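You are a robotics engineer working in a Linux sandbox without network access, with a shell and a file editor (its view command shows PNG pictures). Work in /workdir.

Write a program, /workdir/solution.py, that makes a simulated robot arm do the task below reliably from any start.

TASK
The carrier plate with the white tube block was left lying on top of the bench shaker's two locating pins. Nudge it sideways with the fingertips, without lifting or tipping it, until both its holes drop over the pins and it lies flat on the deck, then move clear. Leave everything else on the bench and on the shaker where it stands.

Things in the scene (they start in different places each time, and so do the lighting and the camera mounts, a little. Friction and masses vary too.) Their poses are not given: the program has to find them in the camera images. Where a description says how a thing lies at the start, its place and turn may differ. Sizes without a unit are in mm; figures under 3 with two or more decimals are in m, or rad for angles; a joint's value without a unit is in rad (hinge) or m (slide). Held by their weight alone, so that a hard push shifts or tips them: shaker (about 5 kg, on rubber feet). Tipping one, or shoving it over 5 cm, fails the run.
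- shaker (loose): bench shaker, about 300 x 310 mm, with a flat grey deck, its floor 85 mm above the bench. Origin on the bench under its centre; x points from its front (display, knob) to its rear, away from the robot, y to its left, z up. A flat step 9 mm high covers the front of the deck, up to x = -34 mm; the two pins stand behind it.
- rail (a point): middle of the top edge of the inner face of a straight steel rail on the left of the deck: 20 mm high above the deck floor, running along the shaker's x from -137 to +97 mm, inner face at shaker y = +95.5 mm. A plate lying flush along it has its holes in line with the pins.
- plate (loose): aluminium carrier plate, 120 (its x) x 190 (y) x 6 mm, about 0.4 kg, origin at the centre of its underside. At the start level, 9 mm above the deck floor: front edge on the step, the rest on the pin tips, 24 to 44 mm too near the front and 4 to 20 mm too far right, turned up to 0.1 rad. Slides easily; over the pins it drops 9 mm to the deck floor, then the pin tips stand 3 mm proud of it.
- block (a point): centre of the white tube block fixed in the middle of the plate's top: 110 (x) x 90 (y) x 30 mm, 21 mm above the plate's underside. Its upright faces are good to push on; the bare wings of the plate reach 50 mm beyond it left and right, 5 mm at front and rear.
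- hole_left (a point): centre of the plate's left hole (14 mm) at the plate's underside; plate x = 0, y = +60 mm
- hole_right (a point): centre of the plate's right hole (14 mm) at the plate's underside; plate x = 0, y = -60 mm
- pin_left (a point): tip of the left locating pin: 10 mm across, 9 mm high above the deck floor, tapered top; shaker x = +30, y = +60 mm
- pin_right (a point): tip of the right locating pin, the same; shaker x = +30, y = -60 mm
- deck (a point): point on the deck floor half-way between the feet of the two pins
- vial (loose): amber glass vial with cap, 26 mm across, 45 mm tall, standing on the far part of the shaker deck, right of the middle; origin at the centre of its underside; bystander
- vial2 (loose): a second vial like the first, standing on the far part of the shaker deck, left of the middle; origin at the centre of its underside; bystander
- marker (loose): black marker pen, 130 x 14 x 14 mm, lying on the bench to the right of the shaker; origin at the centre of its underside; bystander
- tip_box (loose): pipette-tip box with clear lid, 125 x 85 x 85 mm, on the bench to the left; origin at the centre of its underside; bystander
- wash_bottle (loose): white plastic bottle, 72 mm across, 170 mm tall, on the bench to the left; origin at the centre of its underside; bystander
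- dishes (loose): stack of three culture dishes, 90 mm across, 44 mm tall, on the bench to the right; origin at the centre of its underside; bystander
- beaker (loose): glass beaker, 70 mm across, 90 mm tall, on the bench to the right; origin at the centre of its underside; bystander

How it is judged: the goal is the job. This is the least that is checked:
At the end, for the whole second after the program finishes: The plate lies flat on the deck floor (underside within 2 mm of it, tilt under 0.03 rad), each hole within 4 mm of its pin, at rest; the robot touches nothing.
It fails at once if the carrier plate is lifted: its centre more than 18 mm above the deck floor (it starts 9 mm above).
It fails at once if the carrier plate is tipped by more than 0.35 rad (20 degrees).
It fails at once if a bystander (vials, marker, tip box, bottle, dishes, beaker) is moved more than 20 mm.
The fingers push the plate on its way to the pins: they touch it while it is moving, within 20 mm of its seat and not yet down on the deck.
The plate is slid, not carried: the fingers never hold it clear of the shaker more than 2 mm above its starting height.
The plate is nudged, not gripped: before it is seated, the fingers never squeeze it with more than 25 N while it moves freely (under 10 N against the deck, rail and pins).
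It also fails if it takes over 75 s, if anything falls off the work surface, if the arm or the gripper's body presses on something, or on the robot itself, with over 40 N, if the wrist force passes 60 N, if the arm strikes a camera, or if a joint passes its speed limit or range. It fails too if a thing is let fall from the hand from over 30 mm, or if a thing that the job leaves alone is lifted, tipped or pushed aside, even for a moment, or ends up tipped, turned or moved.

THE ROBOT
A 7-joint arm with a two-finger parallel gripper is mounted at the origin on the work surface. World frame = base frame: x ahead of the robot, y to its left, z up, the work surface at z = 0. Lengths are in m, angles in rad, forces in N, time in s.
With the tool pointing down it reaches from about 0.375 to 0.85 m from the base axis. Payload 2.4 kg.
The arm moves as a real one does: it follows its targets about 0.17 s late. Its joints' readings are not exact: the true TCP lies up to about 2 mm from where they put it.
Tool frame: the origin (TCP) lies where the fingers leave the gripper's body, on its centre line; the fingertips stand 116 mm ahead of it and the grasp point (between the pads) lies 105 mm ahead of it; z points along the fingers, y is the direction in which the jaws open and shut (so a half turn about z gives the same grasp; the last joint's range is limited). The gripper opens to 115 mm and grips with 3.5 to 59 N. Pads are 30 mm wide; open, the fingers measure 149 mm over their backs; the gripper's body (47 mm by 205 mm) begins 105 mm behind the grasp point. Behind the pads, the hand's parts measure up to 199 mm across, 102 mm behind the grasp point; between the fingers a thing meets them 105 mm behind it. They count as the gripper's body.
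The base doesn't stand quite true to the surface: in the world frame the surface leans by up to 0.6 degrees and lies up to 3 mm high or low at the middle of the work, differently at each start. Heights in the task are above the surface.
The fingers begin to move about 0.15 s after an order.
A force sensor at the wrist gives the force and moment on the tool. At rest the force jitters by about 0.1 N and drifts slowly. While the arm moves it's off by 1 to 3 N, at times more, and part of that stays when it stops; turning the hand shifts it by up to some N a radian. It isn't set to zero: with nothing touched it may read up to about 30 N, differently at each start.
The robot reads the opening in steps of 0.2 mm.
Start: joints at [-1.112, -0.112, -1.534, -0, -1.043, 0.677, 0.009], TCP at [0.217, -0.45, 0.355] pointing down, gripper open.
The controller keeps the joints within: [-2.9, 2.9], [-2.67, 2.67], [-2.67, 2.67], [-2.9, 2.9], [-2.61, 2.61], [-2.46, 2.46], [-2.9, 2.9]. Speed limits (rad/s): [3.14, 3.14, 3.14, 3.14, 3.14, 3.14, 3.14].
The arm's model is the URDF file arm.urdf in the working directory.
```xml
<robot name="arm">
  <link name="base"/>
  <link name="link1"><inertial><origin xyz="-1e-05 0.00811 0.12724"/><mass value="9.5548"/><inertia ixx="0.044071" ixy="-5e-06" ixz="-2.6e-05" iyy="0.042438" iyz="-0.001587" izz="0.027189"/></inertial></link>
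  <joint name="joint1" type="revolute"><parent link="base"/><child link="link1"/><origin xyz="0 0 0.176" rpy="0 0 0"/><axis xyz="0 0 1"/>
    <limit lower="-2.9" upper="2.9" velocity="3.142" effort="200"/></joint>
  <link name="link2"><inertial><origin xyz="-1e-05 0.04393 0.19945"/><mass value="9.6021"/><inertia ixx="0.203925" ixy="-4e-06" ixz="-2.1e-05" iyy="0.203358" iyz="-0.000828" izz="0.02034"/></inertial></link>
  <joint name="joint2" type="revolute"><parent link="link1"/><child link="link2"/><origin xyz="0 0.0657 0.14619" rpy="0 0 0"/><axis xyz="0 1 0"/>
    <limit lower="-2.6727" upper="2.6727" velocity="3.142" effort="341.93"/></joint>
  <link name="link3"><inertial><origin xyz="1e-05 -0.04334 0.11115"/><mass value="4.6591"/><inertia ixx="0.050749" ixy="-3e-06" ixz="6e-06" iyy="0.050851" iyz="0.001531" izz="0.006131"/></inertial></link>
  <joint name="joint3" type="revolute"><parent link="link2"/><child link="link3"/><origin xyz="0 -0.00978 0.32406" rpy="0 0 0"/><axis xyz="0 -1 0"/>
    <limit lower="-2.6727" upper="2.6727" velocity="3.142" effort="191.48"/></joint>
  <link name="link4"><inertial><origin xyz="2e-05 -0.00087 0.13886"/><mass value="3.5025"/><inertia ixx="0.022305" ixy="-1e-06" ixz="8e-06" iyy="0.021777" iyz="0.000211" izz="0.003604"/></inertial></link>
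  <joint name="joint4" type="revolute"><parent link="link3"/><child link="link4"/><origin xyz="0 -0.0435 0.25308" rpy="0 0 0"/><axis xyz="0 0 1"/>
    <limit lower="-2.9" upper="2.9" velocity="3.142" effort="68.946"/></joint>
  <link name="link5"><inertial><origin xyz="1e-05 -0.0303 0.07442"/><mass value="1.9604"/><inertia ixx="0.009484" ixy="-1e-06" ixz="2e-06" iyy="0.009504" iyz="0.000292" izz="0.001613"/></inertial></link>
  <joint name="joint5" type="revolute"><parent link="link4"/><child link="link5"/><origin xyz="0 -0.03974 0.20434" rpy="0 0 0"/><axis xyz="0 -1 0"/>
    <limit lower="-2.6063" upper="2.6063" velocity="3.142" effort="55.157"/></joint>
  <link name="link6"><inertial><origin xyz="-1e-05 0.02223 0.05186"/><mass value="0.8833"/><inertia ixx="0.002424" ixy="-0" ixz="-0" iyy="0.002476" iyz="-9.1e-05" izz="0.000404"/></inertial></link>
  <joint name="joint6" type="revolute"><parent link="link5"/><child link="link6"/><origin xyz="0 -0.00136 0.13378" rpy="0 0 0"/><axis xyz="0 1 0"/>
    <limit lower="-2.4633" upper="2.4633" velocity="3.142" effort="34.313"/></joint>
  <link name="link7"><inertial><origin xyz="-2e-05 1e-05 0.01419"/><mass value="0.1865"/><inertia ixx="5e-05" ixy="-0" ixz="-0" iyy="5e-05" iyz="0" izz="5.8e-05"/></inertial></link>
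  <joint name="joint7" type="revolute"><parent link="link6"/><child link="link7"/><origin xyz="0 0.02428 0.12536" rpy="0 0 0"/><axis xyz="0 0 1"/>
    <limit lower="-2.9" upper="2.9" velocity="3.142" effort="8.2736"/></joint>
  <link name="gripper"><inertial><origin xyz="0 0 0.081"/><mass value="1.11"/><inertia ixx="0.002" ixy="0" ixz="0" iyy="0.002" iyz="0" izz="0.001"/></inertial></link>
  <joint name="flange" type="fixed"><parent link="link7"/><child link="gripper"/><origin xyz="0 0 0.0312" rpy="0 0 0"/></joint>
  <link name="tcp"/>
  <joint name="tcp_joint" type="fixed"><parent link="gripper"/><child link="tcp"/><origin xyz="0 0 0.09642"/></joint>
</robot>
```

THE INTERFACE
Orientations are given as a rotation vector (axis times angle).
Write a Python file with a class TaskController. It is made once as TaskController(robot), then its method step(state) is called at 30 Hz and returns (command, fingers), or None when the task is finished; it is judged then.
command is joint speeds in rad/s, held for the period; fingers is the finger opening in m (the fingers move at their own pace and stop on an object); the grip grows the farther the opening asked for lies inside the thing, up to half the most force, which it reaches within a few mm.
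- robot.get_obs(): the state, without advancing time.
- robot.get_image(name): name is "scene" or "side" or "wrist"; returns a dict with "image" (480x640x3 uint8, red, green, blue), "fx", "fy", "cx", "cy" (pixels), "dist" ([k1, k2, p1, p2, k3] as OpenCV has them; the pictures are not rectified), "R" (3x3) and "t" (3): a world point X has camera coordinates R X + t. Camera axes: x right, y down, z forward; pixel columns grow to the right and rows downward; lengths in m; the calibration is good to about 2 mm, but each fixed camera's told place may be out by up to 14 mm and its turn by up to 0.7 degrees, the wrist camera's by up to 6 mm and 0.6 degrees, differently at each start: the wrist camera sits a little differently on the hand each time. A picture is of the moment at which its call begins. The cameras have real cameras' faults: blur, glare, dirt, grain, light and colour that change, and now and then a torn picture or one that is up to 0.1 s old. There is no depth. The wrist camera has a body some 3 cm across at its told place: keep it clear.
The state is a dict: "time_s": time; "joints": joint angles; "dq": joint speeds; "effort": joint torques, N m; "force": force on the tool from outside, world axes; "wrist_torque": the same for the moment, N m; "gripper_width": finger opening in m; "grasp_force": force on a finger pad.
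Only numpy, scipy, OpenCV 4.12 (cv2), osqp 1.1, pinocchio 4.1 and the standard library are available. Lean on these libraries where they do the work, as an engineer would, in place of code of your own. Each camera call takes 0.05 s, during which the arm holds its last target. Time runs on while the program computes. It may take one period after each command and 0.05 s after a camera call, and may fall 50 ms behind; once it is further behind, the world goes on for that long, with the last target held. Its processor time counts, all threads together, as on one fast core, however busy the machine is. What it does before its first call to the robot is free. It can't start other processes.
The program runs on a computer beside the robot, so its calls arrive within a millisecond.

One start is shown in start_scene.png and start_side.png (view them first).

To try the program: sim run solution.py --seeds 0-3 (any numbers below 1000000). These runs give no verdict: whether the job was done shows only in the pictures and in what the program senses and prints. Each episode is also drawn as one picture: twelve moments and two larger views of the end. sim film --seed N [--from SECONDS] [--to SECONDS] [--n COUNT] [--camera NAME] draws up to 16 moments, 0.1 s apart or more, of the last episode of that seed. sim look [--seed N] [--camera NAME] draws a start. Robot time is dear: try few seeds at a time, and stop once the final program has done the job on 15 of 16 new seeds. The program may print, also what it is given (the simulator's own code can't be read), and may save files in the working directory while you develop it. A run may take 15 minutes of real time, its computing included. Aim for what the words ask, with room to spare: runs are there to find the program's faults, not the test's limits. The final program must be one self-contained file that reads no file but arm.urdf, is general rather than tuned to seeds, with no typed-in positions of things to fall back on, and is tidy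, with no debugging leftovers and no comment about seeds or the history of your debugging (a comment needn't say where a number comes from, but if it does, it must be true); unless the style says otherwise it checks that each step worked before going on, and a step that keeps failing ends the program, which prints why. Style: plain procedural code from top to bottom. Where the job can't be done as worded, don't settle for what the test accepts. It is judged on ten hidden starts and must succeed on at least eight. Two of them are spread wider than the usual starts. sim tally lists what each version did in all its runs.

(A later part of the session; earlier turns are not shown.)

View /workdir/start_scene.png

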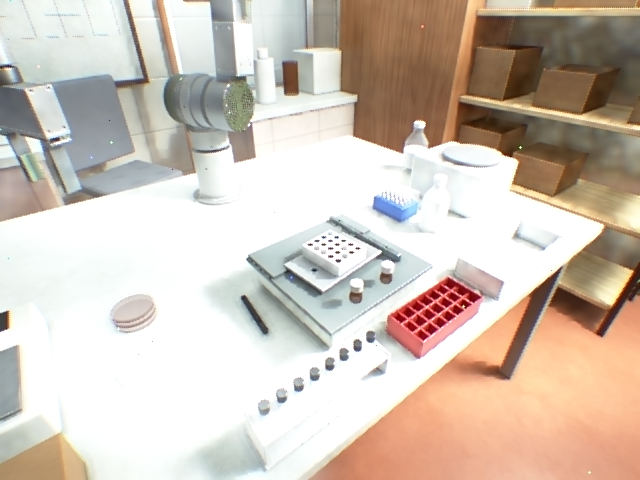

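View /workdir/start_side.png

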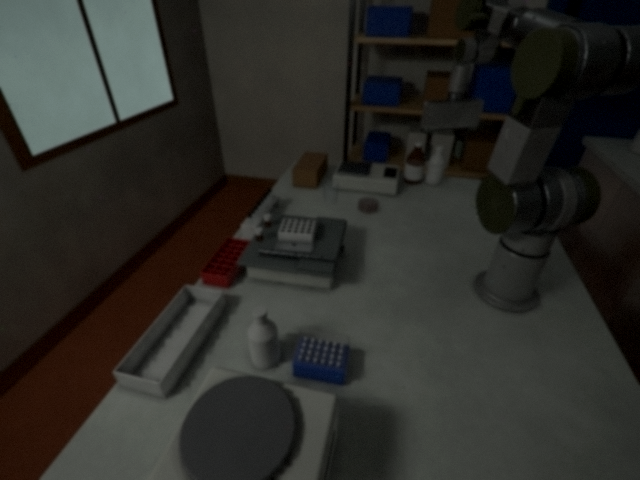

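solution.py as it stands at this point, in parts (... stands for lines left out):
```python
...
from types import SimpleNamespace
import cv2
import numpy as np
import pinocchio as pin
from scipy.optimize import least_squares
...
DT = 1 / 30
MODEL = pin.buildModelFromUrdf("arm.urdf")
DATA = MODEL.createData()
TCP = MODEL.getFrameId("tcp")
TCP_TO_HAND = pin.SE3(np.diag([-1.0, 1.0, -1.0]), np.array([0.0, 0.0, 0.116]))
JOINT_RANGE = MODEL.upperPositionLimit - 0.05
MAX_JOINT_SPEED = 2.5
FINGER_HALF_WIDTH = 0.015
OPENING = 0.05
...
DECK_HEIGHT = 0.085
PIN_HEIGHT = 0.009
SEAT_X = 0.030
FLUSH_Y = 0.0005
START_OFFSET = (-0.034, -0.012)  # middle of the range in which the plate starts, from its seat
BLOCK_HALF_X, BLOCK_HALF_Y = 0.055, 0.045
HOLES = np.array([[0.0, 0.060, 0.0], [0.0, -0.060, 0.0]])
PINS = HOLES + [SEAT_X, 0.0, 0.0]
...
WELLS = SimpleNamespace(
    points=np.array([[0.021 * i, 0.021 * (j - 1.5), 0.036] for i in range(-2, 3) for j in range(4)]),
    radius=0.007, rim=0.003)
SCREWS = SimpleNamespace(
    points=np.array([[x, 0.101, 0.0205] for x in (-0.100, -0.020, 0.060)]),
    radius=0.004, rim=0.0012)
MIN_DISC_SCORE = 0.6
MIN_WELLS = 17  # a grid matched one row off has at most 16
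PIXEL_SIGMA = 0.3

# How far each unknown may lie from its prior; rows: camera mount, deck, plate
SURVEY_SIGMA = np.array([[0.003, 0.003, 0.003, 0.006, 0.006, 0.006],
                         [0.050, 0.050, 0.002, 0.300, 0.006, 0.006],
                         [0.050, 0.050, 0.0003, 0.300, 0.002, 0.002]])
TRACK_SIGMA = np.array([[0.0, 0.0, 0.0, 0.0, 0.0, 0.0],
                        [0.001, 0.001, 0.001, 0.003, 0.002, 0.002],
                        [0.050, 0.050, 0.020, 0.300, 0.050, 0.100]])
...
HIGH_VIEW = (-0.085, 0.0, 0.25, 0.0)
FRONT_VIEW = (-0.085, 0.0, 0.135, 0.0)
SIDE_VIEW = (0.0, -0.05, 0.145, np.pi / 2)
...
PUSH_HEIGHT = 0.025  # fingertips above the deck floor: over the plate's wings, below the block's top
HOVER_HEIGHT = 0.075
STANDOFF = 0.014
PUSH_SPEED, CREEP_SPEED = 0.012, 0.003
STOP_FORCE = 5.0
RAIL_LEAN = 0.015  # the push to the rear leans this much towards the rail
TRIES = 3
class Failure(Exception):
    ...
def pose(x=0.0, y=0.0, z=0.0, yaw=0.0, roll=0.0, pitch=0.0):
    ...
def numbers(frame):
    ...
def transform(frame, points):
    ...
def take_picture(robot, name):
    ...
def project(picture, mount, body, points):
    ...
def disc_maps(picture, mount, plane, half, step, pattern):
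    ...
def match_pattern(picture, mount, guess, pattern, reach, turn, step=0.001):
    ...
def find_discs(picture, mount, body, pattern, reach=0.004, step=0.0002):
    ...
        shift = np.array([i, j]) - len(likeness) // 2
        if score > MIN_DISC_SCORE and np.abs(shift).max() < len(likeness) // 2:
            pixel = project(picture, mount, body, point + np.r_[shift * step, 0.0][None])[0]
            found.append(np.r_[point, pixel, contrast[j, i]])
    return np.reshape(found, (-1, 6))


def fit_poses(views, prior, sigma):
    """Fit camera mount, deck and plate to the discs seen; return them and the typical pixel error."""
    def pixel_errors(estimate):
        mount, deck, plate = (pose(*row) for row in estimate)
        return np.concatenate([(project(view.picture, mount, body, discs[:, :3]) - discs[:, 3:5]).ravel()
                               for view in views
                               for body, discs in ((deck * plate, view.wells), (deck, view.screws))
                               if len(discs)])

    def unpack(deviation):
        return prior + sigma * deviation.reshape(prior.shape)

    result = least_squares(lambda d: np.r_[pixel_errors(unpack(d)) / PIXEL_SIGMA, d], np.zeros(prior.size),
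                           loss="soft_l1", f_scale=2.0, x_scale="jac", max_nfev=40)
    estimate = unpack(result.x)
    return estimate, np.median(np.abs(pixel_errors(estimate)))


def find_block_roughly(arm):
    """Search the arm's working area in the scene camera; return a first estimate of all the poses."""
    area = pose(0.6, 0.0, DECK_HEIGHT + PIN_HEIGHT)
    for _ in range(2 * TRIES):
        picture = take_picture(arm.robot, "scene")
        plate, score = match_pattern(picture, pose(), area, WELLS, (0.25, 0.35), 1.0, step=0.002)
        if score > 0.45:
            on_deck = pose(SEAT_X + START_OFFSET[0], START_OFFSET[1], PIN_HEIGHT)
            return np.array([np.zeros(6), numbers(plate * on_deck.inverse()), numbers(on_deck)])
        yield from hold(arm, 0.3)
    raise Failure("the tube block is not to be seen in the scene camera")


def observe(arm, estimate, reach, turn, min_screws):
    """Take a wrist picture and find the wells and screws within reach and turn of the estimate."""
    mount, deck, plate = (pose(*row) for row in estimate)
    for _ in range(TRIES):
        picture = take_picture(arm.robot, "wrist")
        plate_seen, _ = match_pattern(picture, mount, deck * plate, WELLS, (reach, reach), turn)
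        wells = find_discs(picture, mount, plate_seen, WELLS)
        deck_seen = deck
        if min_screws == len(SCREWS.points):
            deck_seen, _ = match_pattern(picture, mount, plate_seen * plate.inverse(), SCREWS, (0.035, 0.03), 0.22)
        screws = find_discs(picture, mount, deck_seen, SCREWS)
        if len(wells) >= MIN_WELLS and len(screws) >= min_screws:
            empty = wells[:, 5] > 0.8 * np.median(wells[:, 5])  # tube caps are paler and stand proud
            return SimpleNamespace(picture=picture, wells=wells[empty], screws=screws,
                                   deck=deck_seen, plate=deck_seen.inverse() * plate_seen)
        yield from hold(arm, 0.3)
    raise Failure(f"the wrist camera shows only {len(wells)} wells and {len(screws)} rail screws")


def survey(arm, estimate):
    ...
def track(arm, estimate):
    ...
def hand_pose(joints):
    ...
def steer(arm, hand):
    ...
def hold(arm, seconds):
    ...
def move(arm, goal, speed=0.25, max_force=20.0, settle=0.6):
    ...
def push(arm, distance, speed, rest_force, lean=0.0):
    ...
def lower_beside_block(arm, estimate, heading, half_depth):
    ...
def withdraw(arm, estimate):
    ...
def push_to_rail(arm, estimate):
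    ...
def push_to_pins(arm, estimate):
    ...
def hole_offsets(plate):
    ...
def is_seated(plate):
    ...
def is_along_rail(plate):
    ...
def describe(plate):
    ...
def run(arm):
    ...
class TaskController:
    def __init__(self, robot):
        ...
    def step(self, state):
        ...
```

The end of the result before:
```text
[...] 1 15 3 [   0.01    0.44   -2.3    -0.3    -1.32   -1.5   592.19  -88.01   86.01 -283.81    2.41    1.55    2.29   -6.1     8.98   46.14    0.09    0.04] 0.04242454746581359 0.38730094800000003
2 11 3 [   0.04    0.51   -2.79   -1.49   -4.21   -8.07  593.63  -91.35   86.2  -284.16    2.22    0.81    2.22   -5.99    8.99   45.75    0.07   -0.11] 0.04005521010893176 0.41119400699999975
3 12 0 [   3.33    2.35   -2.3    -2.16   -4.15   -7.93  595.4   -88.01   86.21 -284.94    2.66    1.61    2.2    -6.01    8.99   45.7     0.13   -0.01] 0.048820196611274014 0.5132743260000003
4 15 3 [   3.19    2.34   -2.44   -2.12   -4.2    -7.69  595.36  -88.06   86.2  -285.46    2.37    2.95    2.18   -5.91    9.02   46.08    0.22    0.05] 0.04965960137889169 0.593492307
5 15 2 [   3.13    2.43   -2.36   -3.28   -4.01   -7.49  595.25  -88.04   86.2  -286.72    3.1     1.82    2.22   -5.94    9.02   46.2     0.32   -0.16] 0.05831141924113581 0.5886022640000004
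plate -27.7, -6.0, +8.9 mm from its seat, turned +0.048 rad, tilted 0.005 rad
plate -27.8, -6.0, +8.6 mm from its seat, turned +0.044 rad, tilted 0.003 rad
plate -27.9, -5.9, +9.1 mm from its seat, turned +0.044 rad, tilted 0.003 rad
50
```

```bash
cd /workdir; cat > t2.py <<'E'
import pickle,glob,re
from solution import *
f=pickle.load(open('d/e0.pkl','rb'))['scene']
class R:
    def get_image(s,n): return dict(f,image=s.im)
r=R(); o=[]
fs=sorted(glob.glob('pics/look_*.png'),key=lambda s:int(re.findall(r'\d+',s)[0])); fs=fs[:6]+fs[8:]+['start_scene.png']
for n in fs:
    r.im=cv2.imread(n)[...,::-1].copy(); p=take_picture(r,'scene')
    pl,s=match_pattern(p,pose(),pose(.6,0,.094),WELLS,(.25,.35),1.,step=.002)
    print(n,np.round(numbers(pl)[[0,1,3]],3),round(s,2))
    uv=project(p,pose(),pl,WELLS.points); c=uv.mean(0).astype(int); x=cv2.resize(r.im[c[1]-50:c[1]+50,c[0]-60:c[0]+60],None,fx=2,fy=2)
    for u in uv: cv2.circle(x,tuple(((u-c+[60,50])*2).astype(int).tolist()),1,(255,0,0),-1)
    o.append(x)
o+=[o[0]*0]*(-len(o)%8)
cv2.imwrite('m.png',np.vstack([np.hstack(o[i:i+8]) for i in range(0,len(o),8)])[...,::-1])
E
python3 t2.py
```

View /workdir/m.png

```text
pics/look_1.png [ 0.572 -0.086 -0.238] 0.8
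pics/look_2.png [ 0.608 -0.004  0.295] 0.82
pics/look_3.png [ 0.54   0.064 -0.352] 0.75
pics/look_4.png [ 0.534  0.004 -0.01 ] 0.83
pics/look_5.png [ 0.578 -0.056 -0.314] 0.85
pics/look_6.png [ 0.538  0.128 -0.2  ] 0.81
pics/look_9.png [ 0.658 -0.148 -0.086] 0.87
pics/look_10.png [ 0.466  0.204 -0.048] 0.74
pics/look_11.png [0.636 0.208 0.143] 0.67
pics/look_12.png [ 0.64  -0.106  0.257] 0.85
pics/look_13.png [ 0.528 -0.084 -0.124] 0.68
pics/look_14.png [ 0.404 -0.064 -0.39 ] 0.79
pics/look_15.png [ 0.492  0.01  -0.314] 0.84
pics/look_16.png [ 0.616  0.06  -0.238] 0.82
pics/look_17.png [ 0.472 -0.11   0.257] 0.82
pics/look_18.png [ 0.544  0.024 -0.314] 0.82
pics/look_19.png [0.45  0.01  0.029] 0.79
pics/look_20.png [ 0.482  0.022 -0.048] 0.84
pics/look_21.png [ 0.434 -0.026 -0.238] 0.82
pics/look_22.png [ 0.476  0.146 -0.238] 0.67
pics/look_23.png [ 0.538 -0.106  0.181] 0.87
pics/look_24.png [ 0.52   0.096 -0.238] 0.78
pics/look_25.png [0.442 0.052 0.143] 0.85
pics/look_26.png [ 0.634 -0.058 -0.352] 0.86
pics/look_27.png [ 0.466  0.044 -0.086] 0.81
pics/look_28.png [ 0.406 -0.058 -0.086] 0.81
pics/look_29.png [ 0.516 -0.144  0.067] 0.85
pics/look_30.png [ 0.484  0.084 -0.2  ] 0.81
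pics/look_31.png [ 0.5    0.162 -0.162] 0.77
pics/look_32.png [ 0.57  -0.068 -0.2  ] 0.8
pics/look_33.png [ 0.6   0.01 -0.01] 0.81
pics/look_34.png [ 0.52  -0.118 -0.048] 0.85
pics/look_35.png [ 0.554  0.128 -0.048] 0.81
pics/look_36.png [ 0.598  0.062 -0.124] 0.87
pics/look_37.png [0.368 0.088 0.219] 0.72
pics/look_38.png [ 0.622 -0.112  0.371] 0.88
pics/look_39.png [ 0.498 -0.128 -0.01 ] 0.77
pics/look_40.png [ 0.646 -0.058  0.029] 0.85
pics/look_41.png [ 0.57  -0.08   0.105] 0.82
pics/look_42.png [ 0.612  0.004 -0.124] 0.77
pics/look_43.png [ 0.584  0.05  -0.314] 0.81
pics/look_44.png [ 0.548 -0.006  0.219] 0.82
pics/look_45.png [0.61  0.058 0.143] 0.71
pics/look_46.png [ 0.496 -0.094  0.181] 0.75
pics/look_47.png [ 0.642 -0.092  0.181] 0.82
pics/look_48.png [ 0.496 -0.124  0.181] 0.84
start_scene.png [ 0.668 -0.014  0.143] 0.77
```

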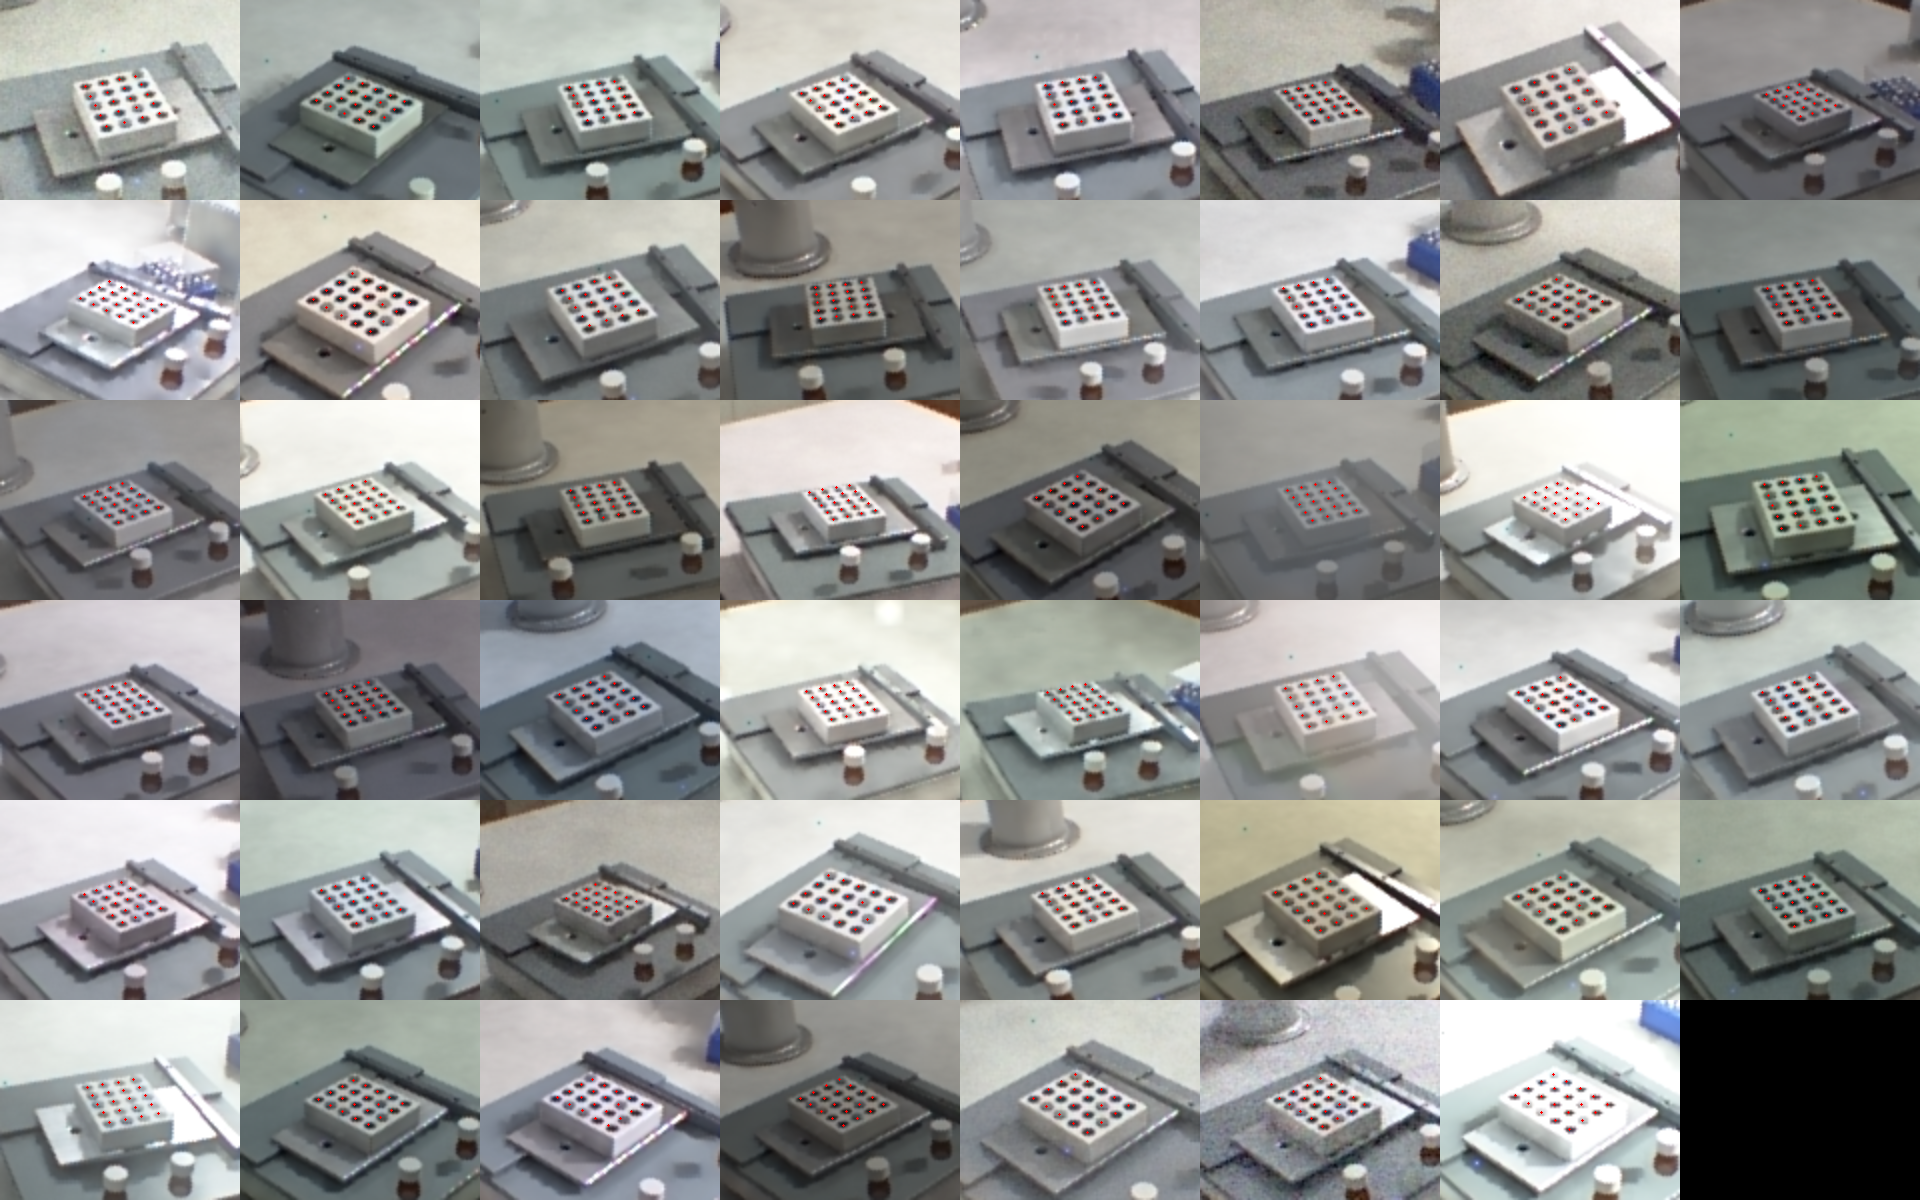

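```bash
cd /workdir; python3 - <<'E'
s=open('solution.py').read()
s=s.replace('''MIN_WELLS = 17  # a grid matched one row off has at most 16
''','''MIN_WELLS = 11
''')
s=s.replace('area = pose(0.6, 0.0,','area = pose(0.57, 0.0,').replace('(0.25, 0.35), 1.0','(0.28, 0.38), 1.0')
s=s.replace('''def fit_poses(''','''def covers_grid(wells):
    """Whether the wells found reach all four sides of the grid, as a match one row off would not."""
    sides = [np.isclose(wells[:, axis], sign * WELLS.points[:, axis].max()).sum()
             for axis in (0, 1) for sign in (-1, 1)]
    return len(wells) >= MIN_WELLS and min(sides) >= 2


def fit_poses(''')
s=s.replace('if len(wells) >= MIN_WELLS and len(screws)','if covers_grid(wells) and len(screws)')
open('solution.py','w').write(s)
E
cat > tail.py <<'E'

import pickle, os
_TC=TaskController
class _R:
    def __init__(s,r,o): s.r=r; s.o=o
    def get_image(s,n):
        i=s.r.get_image(n); s.o.shots.append((s.o.log[-1]['time_s'],n,i)); return i
_obs=observe
def observe(arm,*a,**k):
    v=yield from _obs(arm,*a,**k); print('  t',round(arm.state['time_s'],1),'wells',len(v.wells),'screws',len(v.screws)); return v
_fit=fit_poses
def fit_poses(*a):
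    e,r=_fit(*a); print('   ',np.round(e[1]*1e3,1),describe(e[2]),round(r,2)); _E.append(e); return e,r
_push=push
def push(arm,d,*a):
    t=arm.state['time_s']; b=yield from _push(arm,d,*a); print('  push',round(t,1),round(arm.state['time_s'],1),round(d*1e3,1),b); return b
_E=[]
class TaskController(_TC):
    def __init__(s,r):
        s.log=[]; s.shots=[]; _TC.__init__(s,_R(r,s))
    def step(s,st):
        s.log.append(dict(st,target=s.arm.target)); o=_TC.step(s,st)
        if o is None:
            n=f"d/r_{int(abs(s.log[0]['force'][0])*1e5)}.pkl"; print(n); pickle.dump((s.log,s.shots,_E),open(n,'wb'))
        return o
E
cat solution.py tail.py > dev.py; sim run dev.py --seeds 0-1
```

```text
seed 0: ran (29.97 s)
  peaks (forces smoothed over 0.04 s; joint_speed as a share of its limit): {'wrist_N': 5.97, 'joint_speed': 0.48}
  printed:
      t 2.6 wells 15 screws 3
        [ 591.6  -87.3   86.3 -285.7    2.3    1. ] plate -27.6, -6.1, +9.0 mm from its seat, turned +0.047 rad, tilted 0.000 rad 0.03
      t 3.8 wells 15 screws 3
        [ 591.7  -90.2   86.2 -285.     3.     0.8] plate -27.7, -5.9, +9.0 mm from its seat, turned +0.045 rad, tilted 0.000 rad 0.05
      t 6.2 wells 15 screws 0
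        [ 595.2  -87.9   86.2 -285.     3.1    0.6] plate -27.8, -5.8, +9.0 mm from its seat, turned +0.045 rad, tilted 0.000 rad 0.05
    Found: plate -27.8, -5.8, +9.0 mm from its seat, turned +0.045 rad, tilted 0.000 rad
      push 9.2 10.6 16.3 False
      push 10.6 12.5 9.0 True
      t 16.3 wells 15 screws 3
        [ 595.2  -87.9   86.2 -285.     3.1    0.6] plate -26.5, -0.1, +8.8 mm from its seat, turned +0.004 rad, tilted 0.004 rad 0.05
    Pushed to the rail: plate -26.5, -0.1, +8.8 mm from its seat, turned +0.004 rad, tilted 0.004 rad
      push 19.2 22.0 32.5 False
      t 22.5 wells 15 screws 2
        [ 595.2  -88.1   86.2 -285.     3.1    0.6] plate -8.6, +0.5, +9.2 mm from its seat, turned +0.001 rad, tilted 0.010 rad 0.08
      push 22.5 25.4 8.6 False
      t 25.9 wells 15 screws 2
        [ 5.954e+02 -8.820e+01  8.590e+01 -2.837e+02  2.900e+00  4.000e-01] plate +1.7, -0.7, +0.3 mm from its seat, turned -0.002 rad, tilted 0.005 rad 0.12
      t 28.6 wells 15 screws 3
        [ 595.2  -87.9   86.2 -285.     3.1    0.6] plate +2.0, -0.7, -0.1 mm from its seat, turned +0.001 rad, tilted 0.001 rad 0.04
    Pushed to the pins: plate +2.0, -0.7, -0.1 mm from its seat, turned +0.001 rad, tilted 0.001 rad
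    Done: the plate is seated and the hand is clear.
    d/r_314449.pkl
seed 1: ran (32.03 s)
  peaks (forces smoothed over 0.04 s; joint_speed as a share of its limit): {'wrist_N': 5.6, 'joint_speed': 0.46}
  printed:
      t 2.9 wells 15 screws 3
        [6.271e+02 1.090e+01 8.520e+01 2.705e+02 2.000e-01 8.000e-01] plate -36.9, -13.9, +9.0 mm from its seat, turned -0.014 rad, tilted 0.000 rad 0.04
      t 4.0 wells 15 screws 3
        [629.6  10.3  85.3 272.   -1.2   2.2] plate -37.4, -13.8, +9.0 mm from its seat, turned -0.016 rad, tilted 0.000 rad 0.05
      t 6.4 wells 15 screws 0
        [ 6.313e+02  7.000e+00  8.520e+01  2.714e+02 -6.000e-01  3.100e+00] plate -37.4, -13.8, +9.0 mm from its seat, turned -0.016 rad, tilted 0.000 rad 0.05
    Found: plate -37.4, -13.8, +9.0 mm from its seat, turned -0.016 rad, tilted 0.000 rad
      push 9.5 11.6 24.3 False
      push 11.6 13.5 9.0 True
      t 17.3 wells 15 screws 3
        [631.2   7.1  84.9 271.4  -0.7   3.2] plate -38.6, -0.1, +9.3 mm from its seat, turned +0.000 rad, tilted 0.002 rad 0.05
    Pushed to the rail: plate -38.6, -0.1, +9.3 mm from its seat, turned +0.000 rad, tilted 0.002 rad
      push 20.2 24.0 44.6 False
      t 24.5 wells 15 screws 2
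        [631.2   7.   84.8 271.4  -0.7   3.1] plate -8.9, -0.1, +9.2 mm from its seat, turned +0.001 rad, tilted 0.009 rad 0.07
      push 24.5 27.5 8.9 False
      t 28.0 wells 15 screws 2
        [ 6.311e+02  6.800e+00  8.520e+01  2.714e+02 -6.000e-01  3.100e+00] plate +2.3, -0.6, -0.2 mm from its seat, turned +0.002 rad, tilted 0.002 rad 0.07
      t 30.7 wells 15 screws 3
        [ 6.312e+02  6.900e+00  8.550e+01  2.714e+02 -5.000e-01  3.200e+00] plate +2.1, -0.6, -0.2 mm from its seat, turned +0.002 rad, tilted 0.006 rad 0.02
    Pushed to the pins: plate +2.1, -0.6, -0.2 mm from its seat, turned +0.002 rad, tilted 0.006 rad
    Done: the plate is seated and the hand is clear.
    d/r_87511.pkl
seed 0 drawn, picture: /workdir/pics/film_5_0.png
seed 1 drawn, picture: /workdir/pics/film_5_1.png
2 run
```

View /workdir/pics/film_5_0.png

```bash
cd /workdir; cat > a4.py <<'E'
import pickle,sys
from solution import *
np.set_printoptions(precision=1,suppress=True,linewidth=200)
l,sh,E=pickle.load(open(sys.argv[1],'rb')); deck=pose(*E[2][1])
if len(sys.argv)>2:
  for a,b,n in eval(sys.argv[2]):
    seg=[s for s in l if a<=s['time_s']<=b]; f0=seg[0]['force']
    for s in seg[::n]: print(round(s['time_s'],2),(deck.inverse()*hand_pose(s['target'])).translation*1e3,(deck.inverse()*hand_pose(s['joints'])).translation*1e3,deck.rotation.T@(s['force']-f0))
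im=[x[2]['image'] for x in sh[1:]]; im+=[im[0]*0]*(-len(im)%3)
cv2.imwrite('m.png',np.vstack([np.hstack(im[i:i+3]) for i in range(0,len(im),3)])[...,::-1])
E
python3 a4.py d/r_314449.pkl "[(9.1,13.4,3),(19.1,26.5,4)]"
```

View /workdir/m.png

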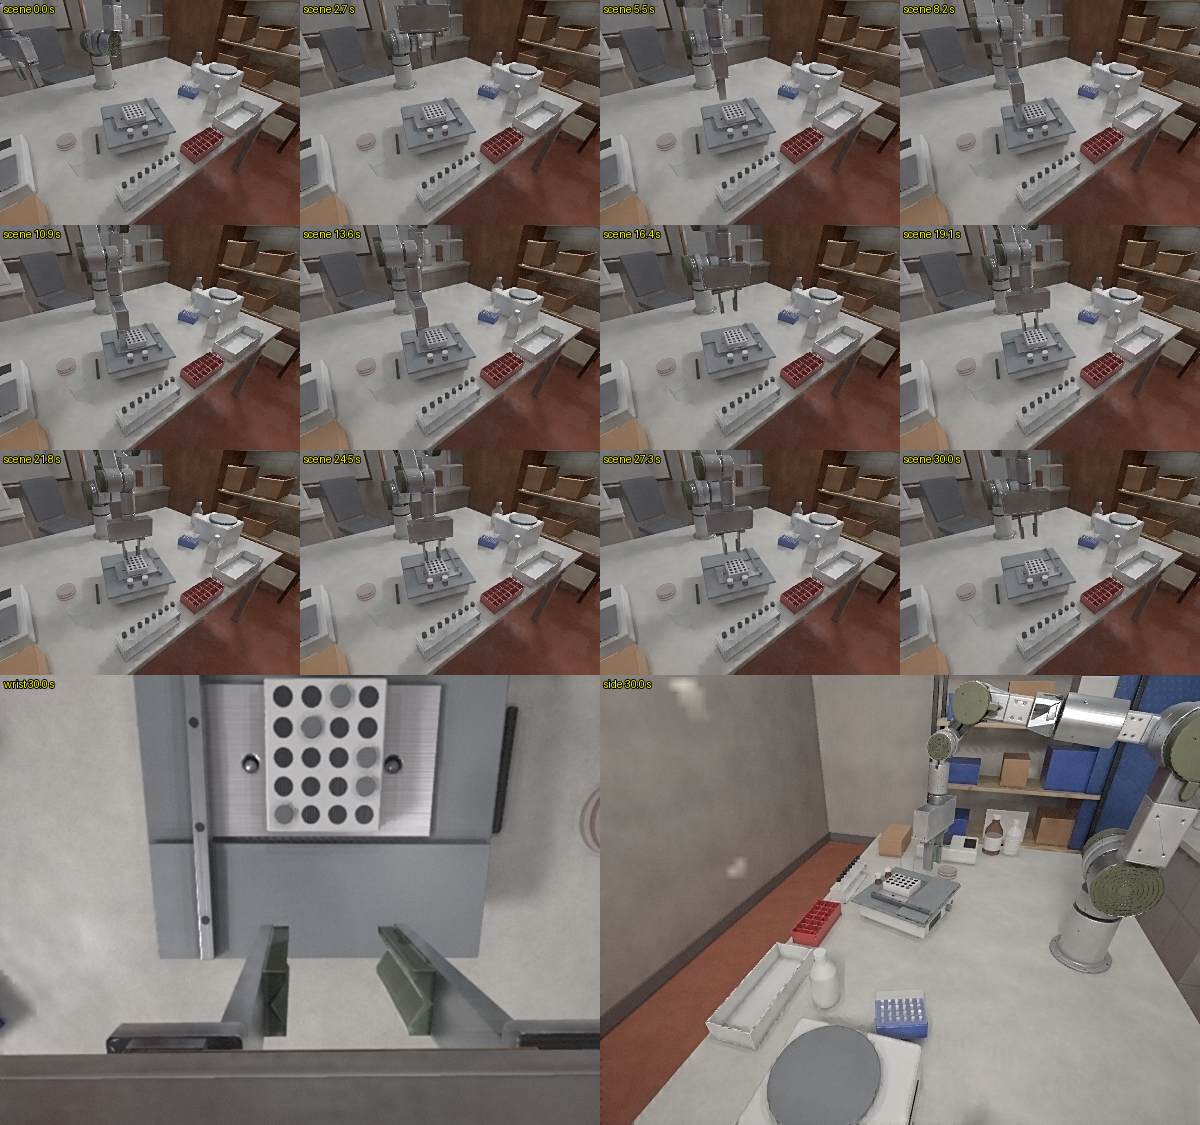

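```text
9.1 [  2.2 -79.8  25. ] [  2.5 -80.1  25.9] [0. 0. 0.]
9.2 [  2.2 -79.8  25. ] [  2.5 -80.1  25.9] [ 0.1 -0.2 -0.1]
9.3 [  2.2 -79.   25. ] [  2.5 -80.1  25.8] [ 0.2 -0.2 -0. ]
9.4 [  2.2 -77.8  25. ] [  2.5 -80.1  25.8] [ 0.3 -0.2 -0.1]
9.5 [  2.2 -76.7  25. ] [  2.5 -80.1  25.8] [-0.  -0.3 -0.2]
9.6 [  2.2 -75.5  25. ] [  2.5 -79.9  25.8] [ 0.4 -0.5  0.3]
9.7 [  2.2 -74.3  25. ] [  2.5 -78.2  25.8] [ 0.2 -0.4 -0. ]
9.8 [  2.2 -73.1  25. ] [  2.5 -76.4  25.8] [ 0.1 -0.2 -0.1]
9.9 [  2.2 -71.9  25. ] [  2.4 -74.7  25.7] [-0.1 -0.1 -0.1]
10.0 [  2.2 -70.7  25. ] [  2.4 -73.2  25.7] [ 0.2 -0.3 -0.1]
10.1 [  2.2 -69.5  25. ] [  2.4 -71.8  25.7] [ 0.2 -0.3  0.1]
10.2 [  2.2 -68.3  25. ] [  2.3 -70.5  25.6] [ 0.1 -0.2 -0.1]
10.3 [  2.2 -67.1  25. ] [  2.3 -69.3  25.6] [ 0.3 -0.4  0.1]
10.4 [  2.2 -65.9  25. ] [  2.3 -68.1  25.5] [-0.1 -0.1 -0. ]
10.5 [  2.2 -64.7  25. ] [  2.4 -67.2  25.5] [ 0.1 -1.   0.2]
10.6 [  2.2 -63.5  25. ] [  2.3 -66.1  25.5] [ 0.2 -0.8  0.6]
10.7 [  2.2 -63.2  25. ] [  2.2 -64.9  25.5] [ 0.3 -1.1  0.8]
10.8 [  2.2 -62.9  25. ] [  2.2 -64.1  25.5] [-0.2 -1.3  0.8]
10.9 [  2.2 -62.6  25. ] [  2.2 -63.7  25.5] [-0.  -1.1  1.4]
11.0 [  2.2 -62.3  25. ] [  2.2 -63.4  25.5] [ 0.1 -1.2  0.9]
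11.1 [  2.2 -62.   25. ] [  2.2 -63.1  25.4] [ 0.1 -1.5  1. ]
11.2 [  2.2 -61.7  25. ] [  2.2 -62.8  25.4] [-0.1 -1.3  1.1]
11.3 [  2.2 -61.4  25. ] [  2.1 -62.5  25.4] [-0.2 -1.4  1.1]
11.4 [  2.2 -61.1  25. ] [  2.1 -62.1  25.3] [-0.3 -1.5  1.3]
11.5 [  2.2 -60.8  25. ] [  2.1 -61.8  25.3] [-0.3 -1.3  0.8]
11.6 [  2.2 -60.5  25. ] [  2.1 -61.5  25.3] [-0.3 -1.3  0.9]
11.7 [  2.2 -60.2  25. ] [  2.1 -61.2  25.3] [-0.1 -1.4  0.9]
11.8 [  2.2 -59.9  25. ] [  2.1 -60.9  25.3] [ 0.1 -1.2  1.3]
11.9 [  2.2 -59.6  25. ] [  2.  -60.7  25.3] [ 0.  -1.6  1.1]
12.0 [  2.2 -59.3  25. ] [  1.9 -60.4  25.3] [-0.3 -1.5  0.6]
12.1 [  2.2 -59.   25. ] [  1.9 -60.2  25.3] [-0.5 -2.1 -0.3]
12.2 [  2.2 -58.7  25. ] [  1.9 -60.2  25.3] [-0.5 -2.7 -0.4]
12.3 [  2.2 -58.4  25. ] [  1.9 -60.1  25.3] [-0.9 -3.4 -1.1]
12.4 [  2.2 -58.1  25. ] [  1.9 -60.   25.4] [-1.  -4.6 -1.1]
12.5 [  2.2 -58.8  25. ] [  1.8 -60.   25.4] [-0.8 -5.8 -1.3]
12.6 [  2.2 -59.6  25. ] [  1.8 -60.   25.4] [-0.7 -5.8 -1.3]
12.7 [  2.2 -61.6  25. ] [  1.8 -60.   25.4] [-0.9 -5.7 -1.5]
12.8 [  2.2 -64.   25. ] [  1.9 -60.   25.4] [-0.8 -5.8 -1.3]
12.9 [  2.2 -66.   25. ] [  2.  -60.2  25.4] [-0.6 -3.6 -1.7]
13.0 [  2.2 -66.8  25. ] [  2.6 -60.4  25.5] [ 0.1 -0.  -0.4]
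13.1 [  2.2 -66.8  25. ] [  3.5 -62.5  26. ] [ 0.2  0.  -0.1]
13.2 [  2.2 -66.8  25. ] [  3.1 -64.   25.6] [-0.1 -0.  -0.1]
13.3 [  2.2 -66.8  28. ] [  3.6 -64.9  26. ] [ 0.4 -0.4 -0.4]
13.4 [  2.2 -66.8  36.3] [  3.4 -65.3  25.8] [-0.5 -0.2 -0.8]
19.12 [-80.5  -0.1  25. ] [-80.9   0.3  24.3] [0. 0. 0.]
19.25 [-80.5  -0.1  25. ] [-81.    0.3  24.3] [-0.1 -0.  -0.1]
19.38 [-78.9  -0.1  25. ] [-80.9   0.2  24.1] [-0.4  0.1  0.1]
19.52 [-77.3  -0.   25. ] [-81.   -0.   22.4] [-0.  -0.   0.2]
19.65 [-75.7  -0.   25. ] [-79.9  -0.1  21.5] [-0.3  0.2 -0.2]
19.78 [-74.1   0.   25. ] [-76.3   0.3  23.2] [0.2 0.2 0.1]
19.92 [-72.6   0.   25. ] [-75.    0.3  23.7] [-0.1 -0.2 -0.1]
20.05 [-71.    0.1  25. ] [-73.3   0.3  23.9] [-0.3 -0.2 -0.4]
20.18 [-69.4   0.1  25. ] [-71.8   0.4  24.1] [-0.1  0.  -0.1]
20.32 [-67.8   0.1  25. ] [-70.2   0.4  24.1] [-0.  -0.1 -0. ]
20.45 [-66.2   0.1  25. ] [-68.6   0.4  24.1] [-0.1 -0.1 -0.1]
20.58 [-64.6   0.2  25. ] [-67.1   0.4  24.2] [ 0.   0.1 -0.1]
20.72 [-63.    0.2  25. ] [-66.1   0.4  24.1] [-1.1  0.2  0.7]
20.85 [-61.5   0.2  25. ] [-64.6   0.3  24.1] [-1.2 -0.7  1.1]
20.98 [-59.9   0.2  25. ] [-62.8   0.3  24.1] [-1.5 -0.9  1. ]
21.12 [-58.3   0.2  25. ] [-60.9   0.4  24.1] [-1.4 -0.3  0.5]
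21.25 [-56.7   0.3  25. ] [-59.3   0.5  24.1] [-1.2 -0.5  0.7]
21.38 [-55.1   0.3  25. ] [-57.6   0.5  24.1] [-1.5 -0.4  0.4]
21.52 [-53.5   0.3  25. ] [-56.    0.5  24.1] [-1.4 -0.5  0.5]
21.65 [-52.    0.3  25. ] [-54.4   0.6  24.1] [-1.3 -0.   0.1]
21.78 [-50.4   0.4  25. ] [-52.8   0.6  24.1] [-1.  -0.1  0.1]
21.92 [-48.8   0.4  25. ] [-51.2   0.6  24.1] [-1.3 -0.4  0.5]
22.05 [-48.    0.4  25. ] [-49.6   0.7  24.1] [-1.3 -0.5  0.2]
22.18 [-48.    0.4  25. ] [-48.7   0.7  24.1] [-1.2 -0.4 -0.2]
22.32 [-48.    0.4  25. ] [-48.6   0.7  24.1] [-1.2 -0.3 -0.3]
22.45 [-48.    0.4  25. ] [-48.5   0.7  24.1] [-1.1 -0.4 -0.5]
22.63 [-47.7   0.4  25. ] [-48.5   0.7  24.2] [-1.  -0.4 -0.7]
22.77 [-47.3   0.4  25. ] [-48.3   0.7  24.2] [-1.1 -0.5 -0.3]
22.9 [-46.9   0.4  25. ] [-47.9   0.8  24.2] [-1.1 -0.4 -0.5]
23.03 [-46.5   0.4  25. ] [-47.6   0.8  24.2] [-1.3 -0.4 -0.3]
23.17 [-46.1   0.4  25. ] [-47.    0.7  24.2] [-1.  -0.3 -0.5]
23.3 [-45.7   0.4  25. ] [-46.7   0.7  24.2] [-1.1 -0.3 -0.3]
23.43 [-45.3   0.4  25. ] [-46.3   0.7  24.2] [-1.1 -0.4 -0.4]
23.57 [-44.9   0.4  25. ] [-45.9   0.7  24.2] [-0.9 -0.4 -0.5]
23.7 [-44.5   0.5  25. ] [-45.5   0.7  24.2] [-1.1 -0.6 -0.1]
23.83 [-44.1   0.5  25. ] [-45.1   0.7  24.2] [-0.9 -0.6 -0.4]
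23.97 [-43.7   0.5  25. ] [-43.7   1.   24.4] [ 0.1 -0.1 -0.3]
24.1 [-43.3   0.5  25. ] [-43.5   1.   24.5] [-0.2 -0.1 -0.3]
24.23 [-42.9   0.5  25. ] [-43.6   1.   24.3] [-0.2 -0.1 -0.2]
24.37 [-42.6   0.5  25. ] [-43.5   0.9  24.2] [-0.2  0.1 -0.2]
24.5 [-42.2   0.5  25. ] [-43.    0.8  24.2] [-0.1 -0.3 -0.3]
24.63 [-41.8   0.5  25. ] [-42.7   0.8  24.2] [-0.3  0.  -0.4]
24.77 [-41.4   0.5  25. ] [-42.3   0.8  24.2] [-0.3 -0.2 -0.2]
24.9 [-41.    0.5  25. ] [-41.9   0.8  24.2] [-0.2 -0.1 -0.2]
25.03 [-40.6   0.5  25. ] [-41.5   0.8  24.2] [-0.2  0.1 -0.1]
25.17 [-40.2   0.5  25. ] [-41.1   0.6  24.2] [-0.2 -0.1 -0.3]
25.3 [-39.8   0.5  25. ] [-40.7   0.6  24.2] [-0.2 -0.1 -0.2]
25.43 [-39.4   0.5  25. ] [-40.3   0.7  24.2] [-0.2  0.  -0. ]
25.57 [-39.4   0.5  25. ] [-40.    0.7  24.2] [-0.  -0.2 -0.5]
25.7 [-39.4   0.5  25. ] [-39.9   0.7  24.2] [-0.2 -0.2  0.1]
25.83 [-39.4   0.5  25. ] [-39.8   0.7  24.2] [-0.  -0.2  0. ]
26.02 [-39.5   0.5  25. ] [-39.8   0.7  24.2] [-0.2 -0.1 -0.1]
26.15 [-41.4   0.5  25. ] [-39.8   0.7  24.2] [-0.3 -0.2 -0.1]
26.28 [-44.6   0.5  25. ] [-39.8   0.7  24.2] [ 0.   0.1 -0.1]
26.42 [-47.    0.5  25. ] [-42.9   0.2  24.2] [ 0.2 -0.3 -0.1]
```

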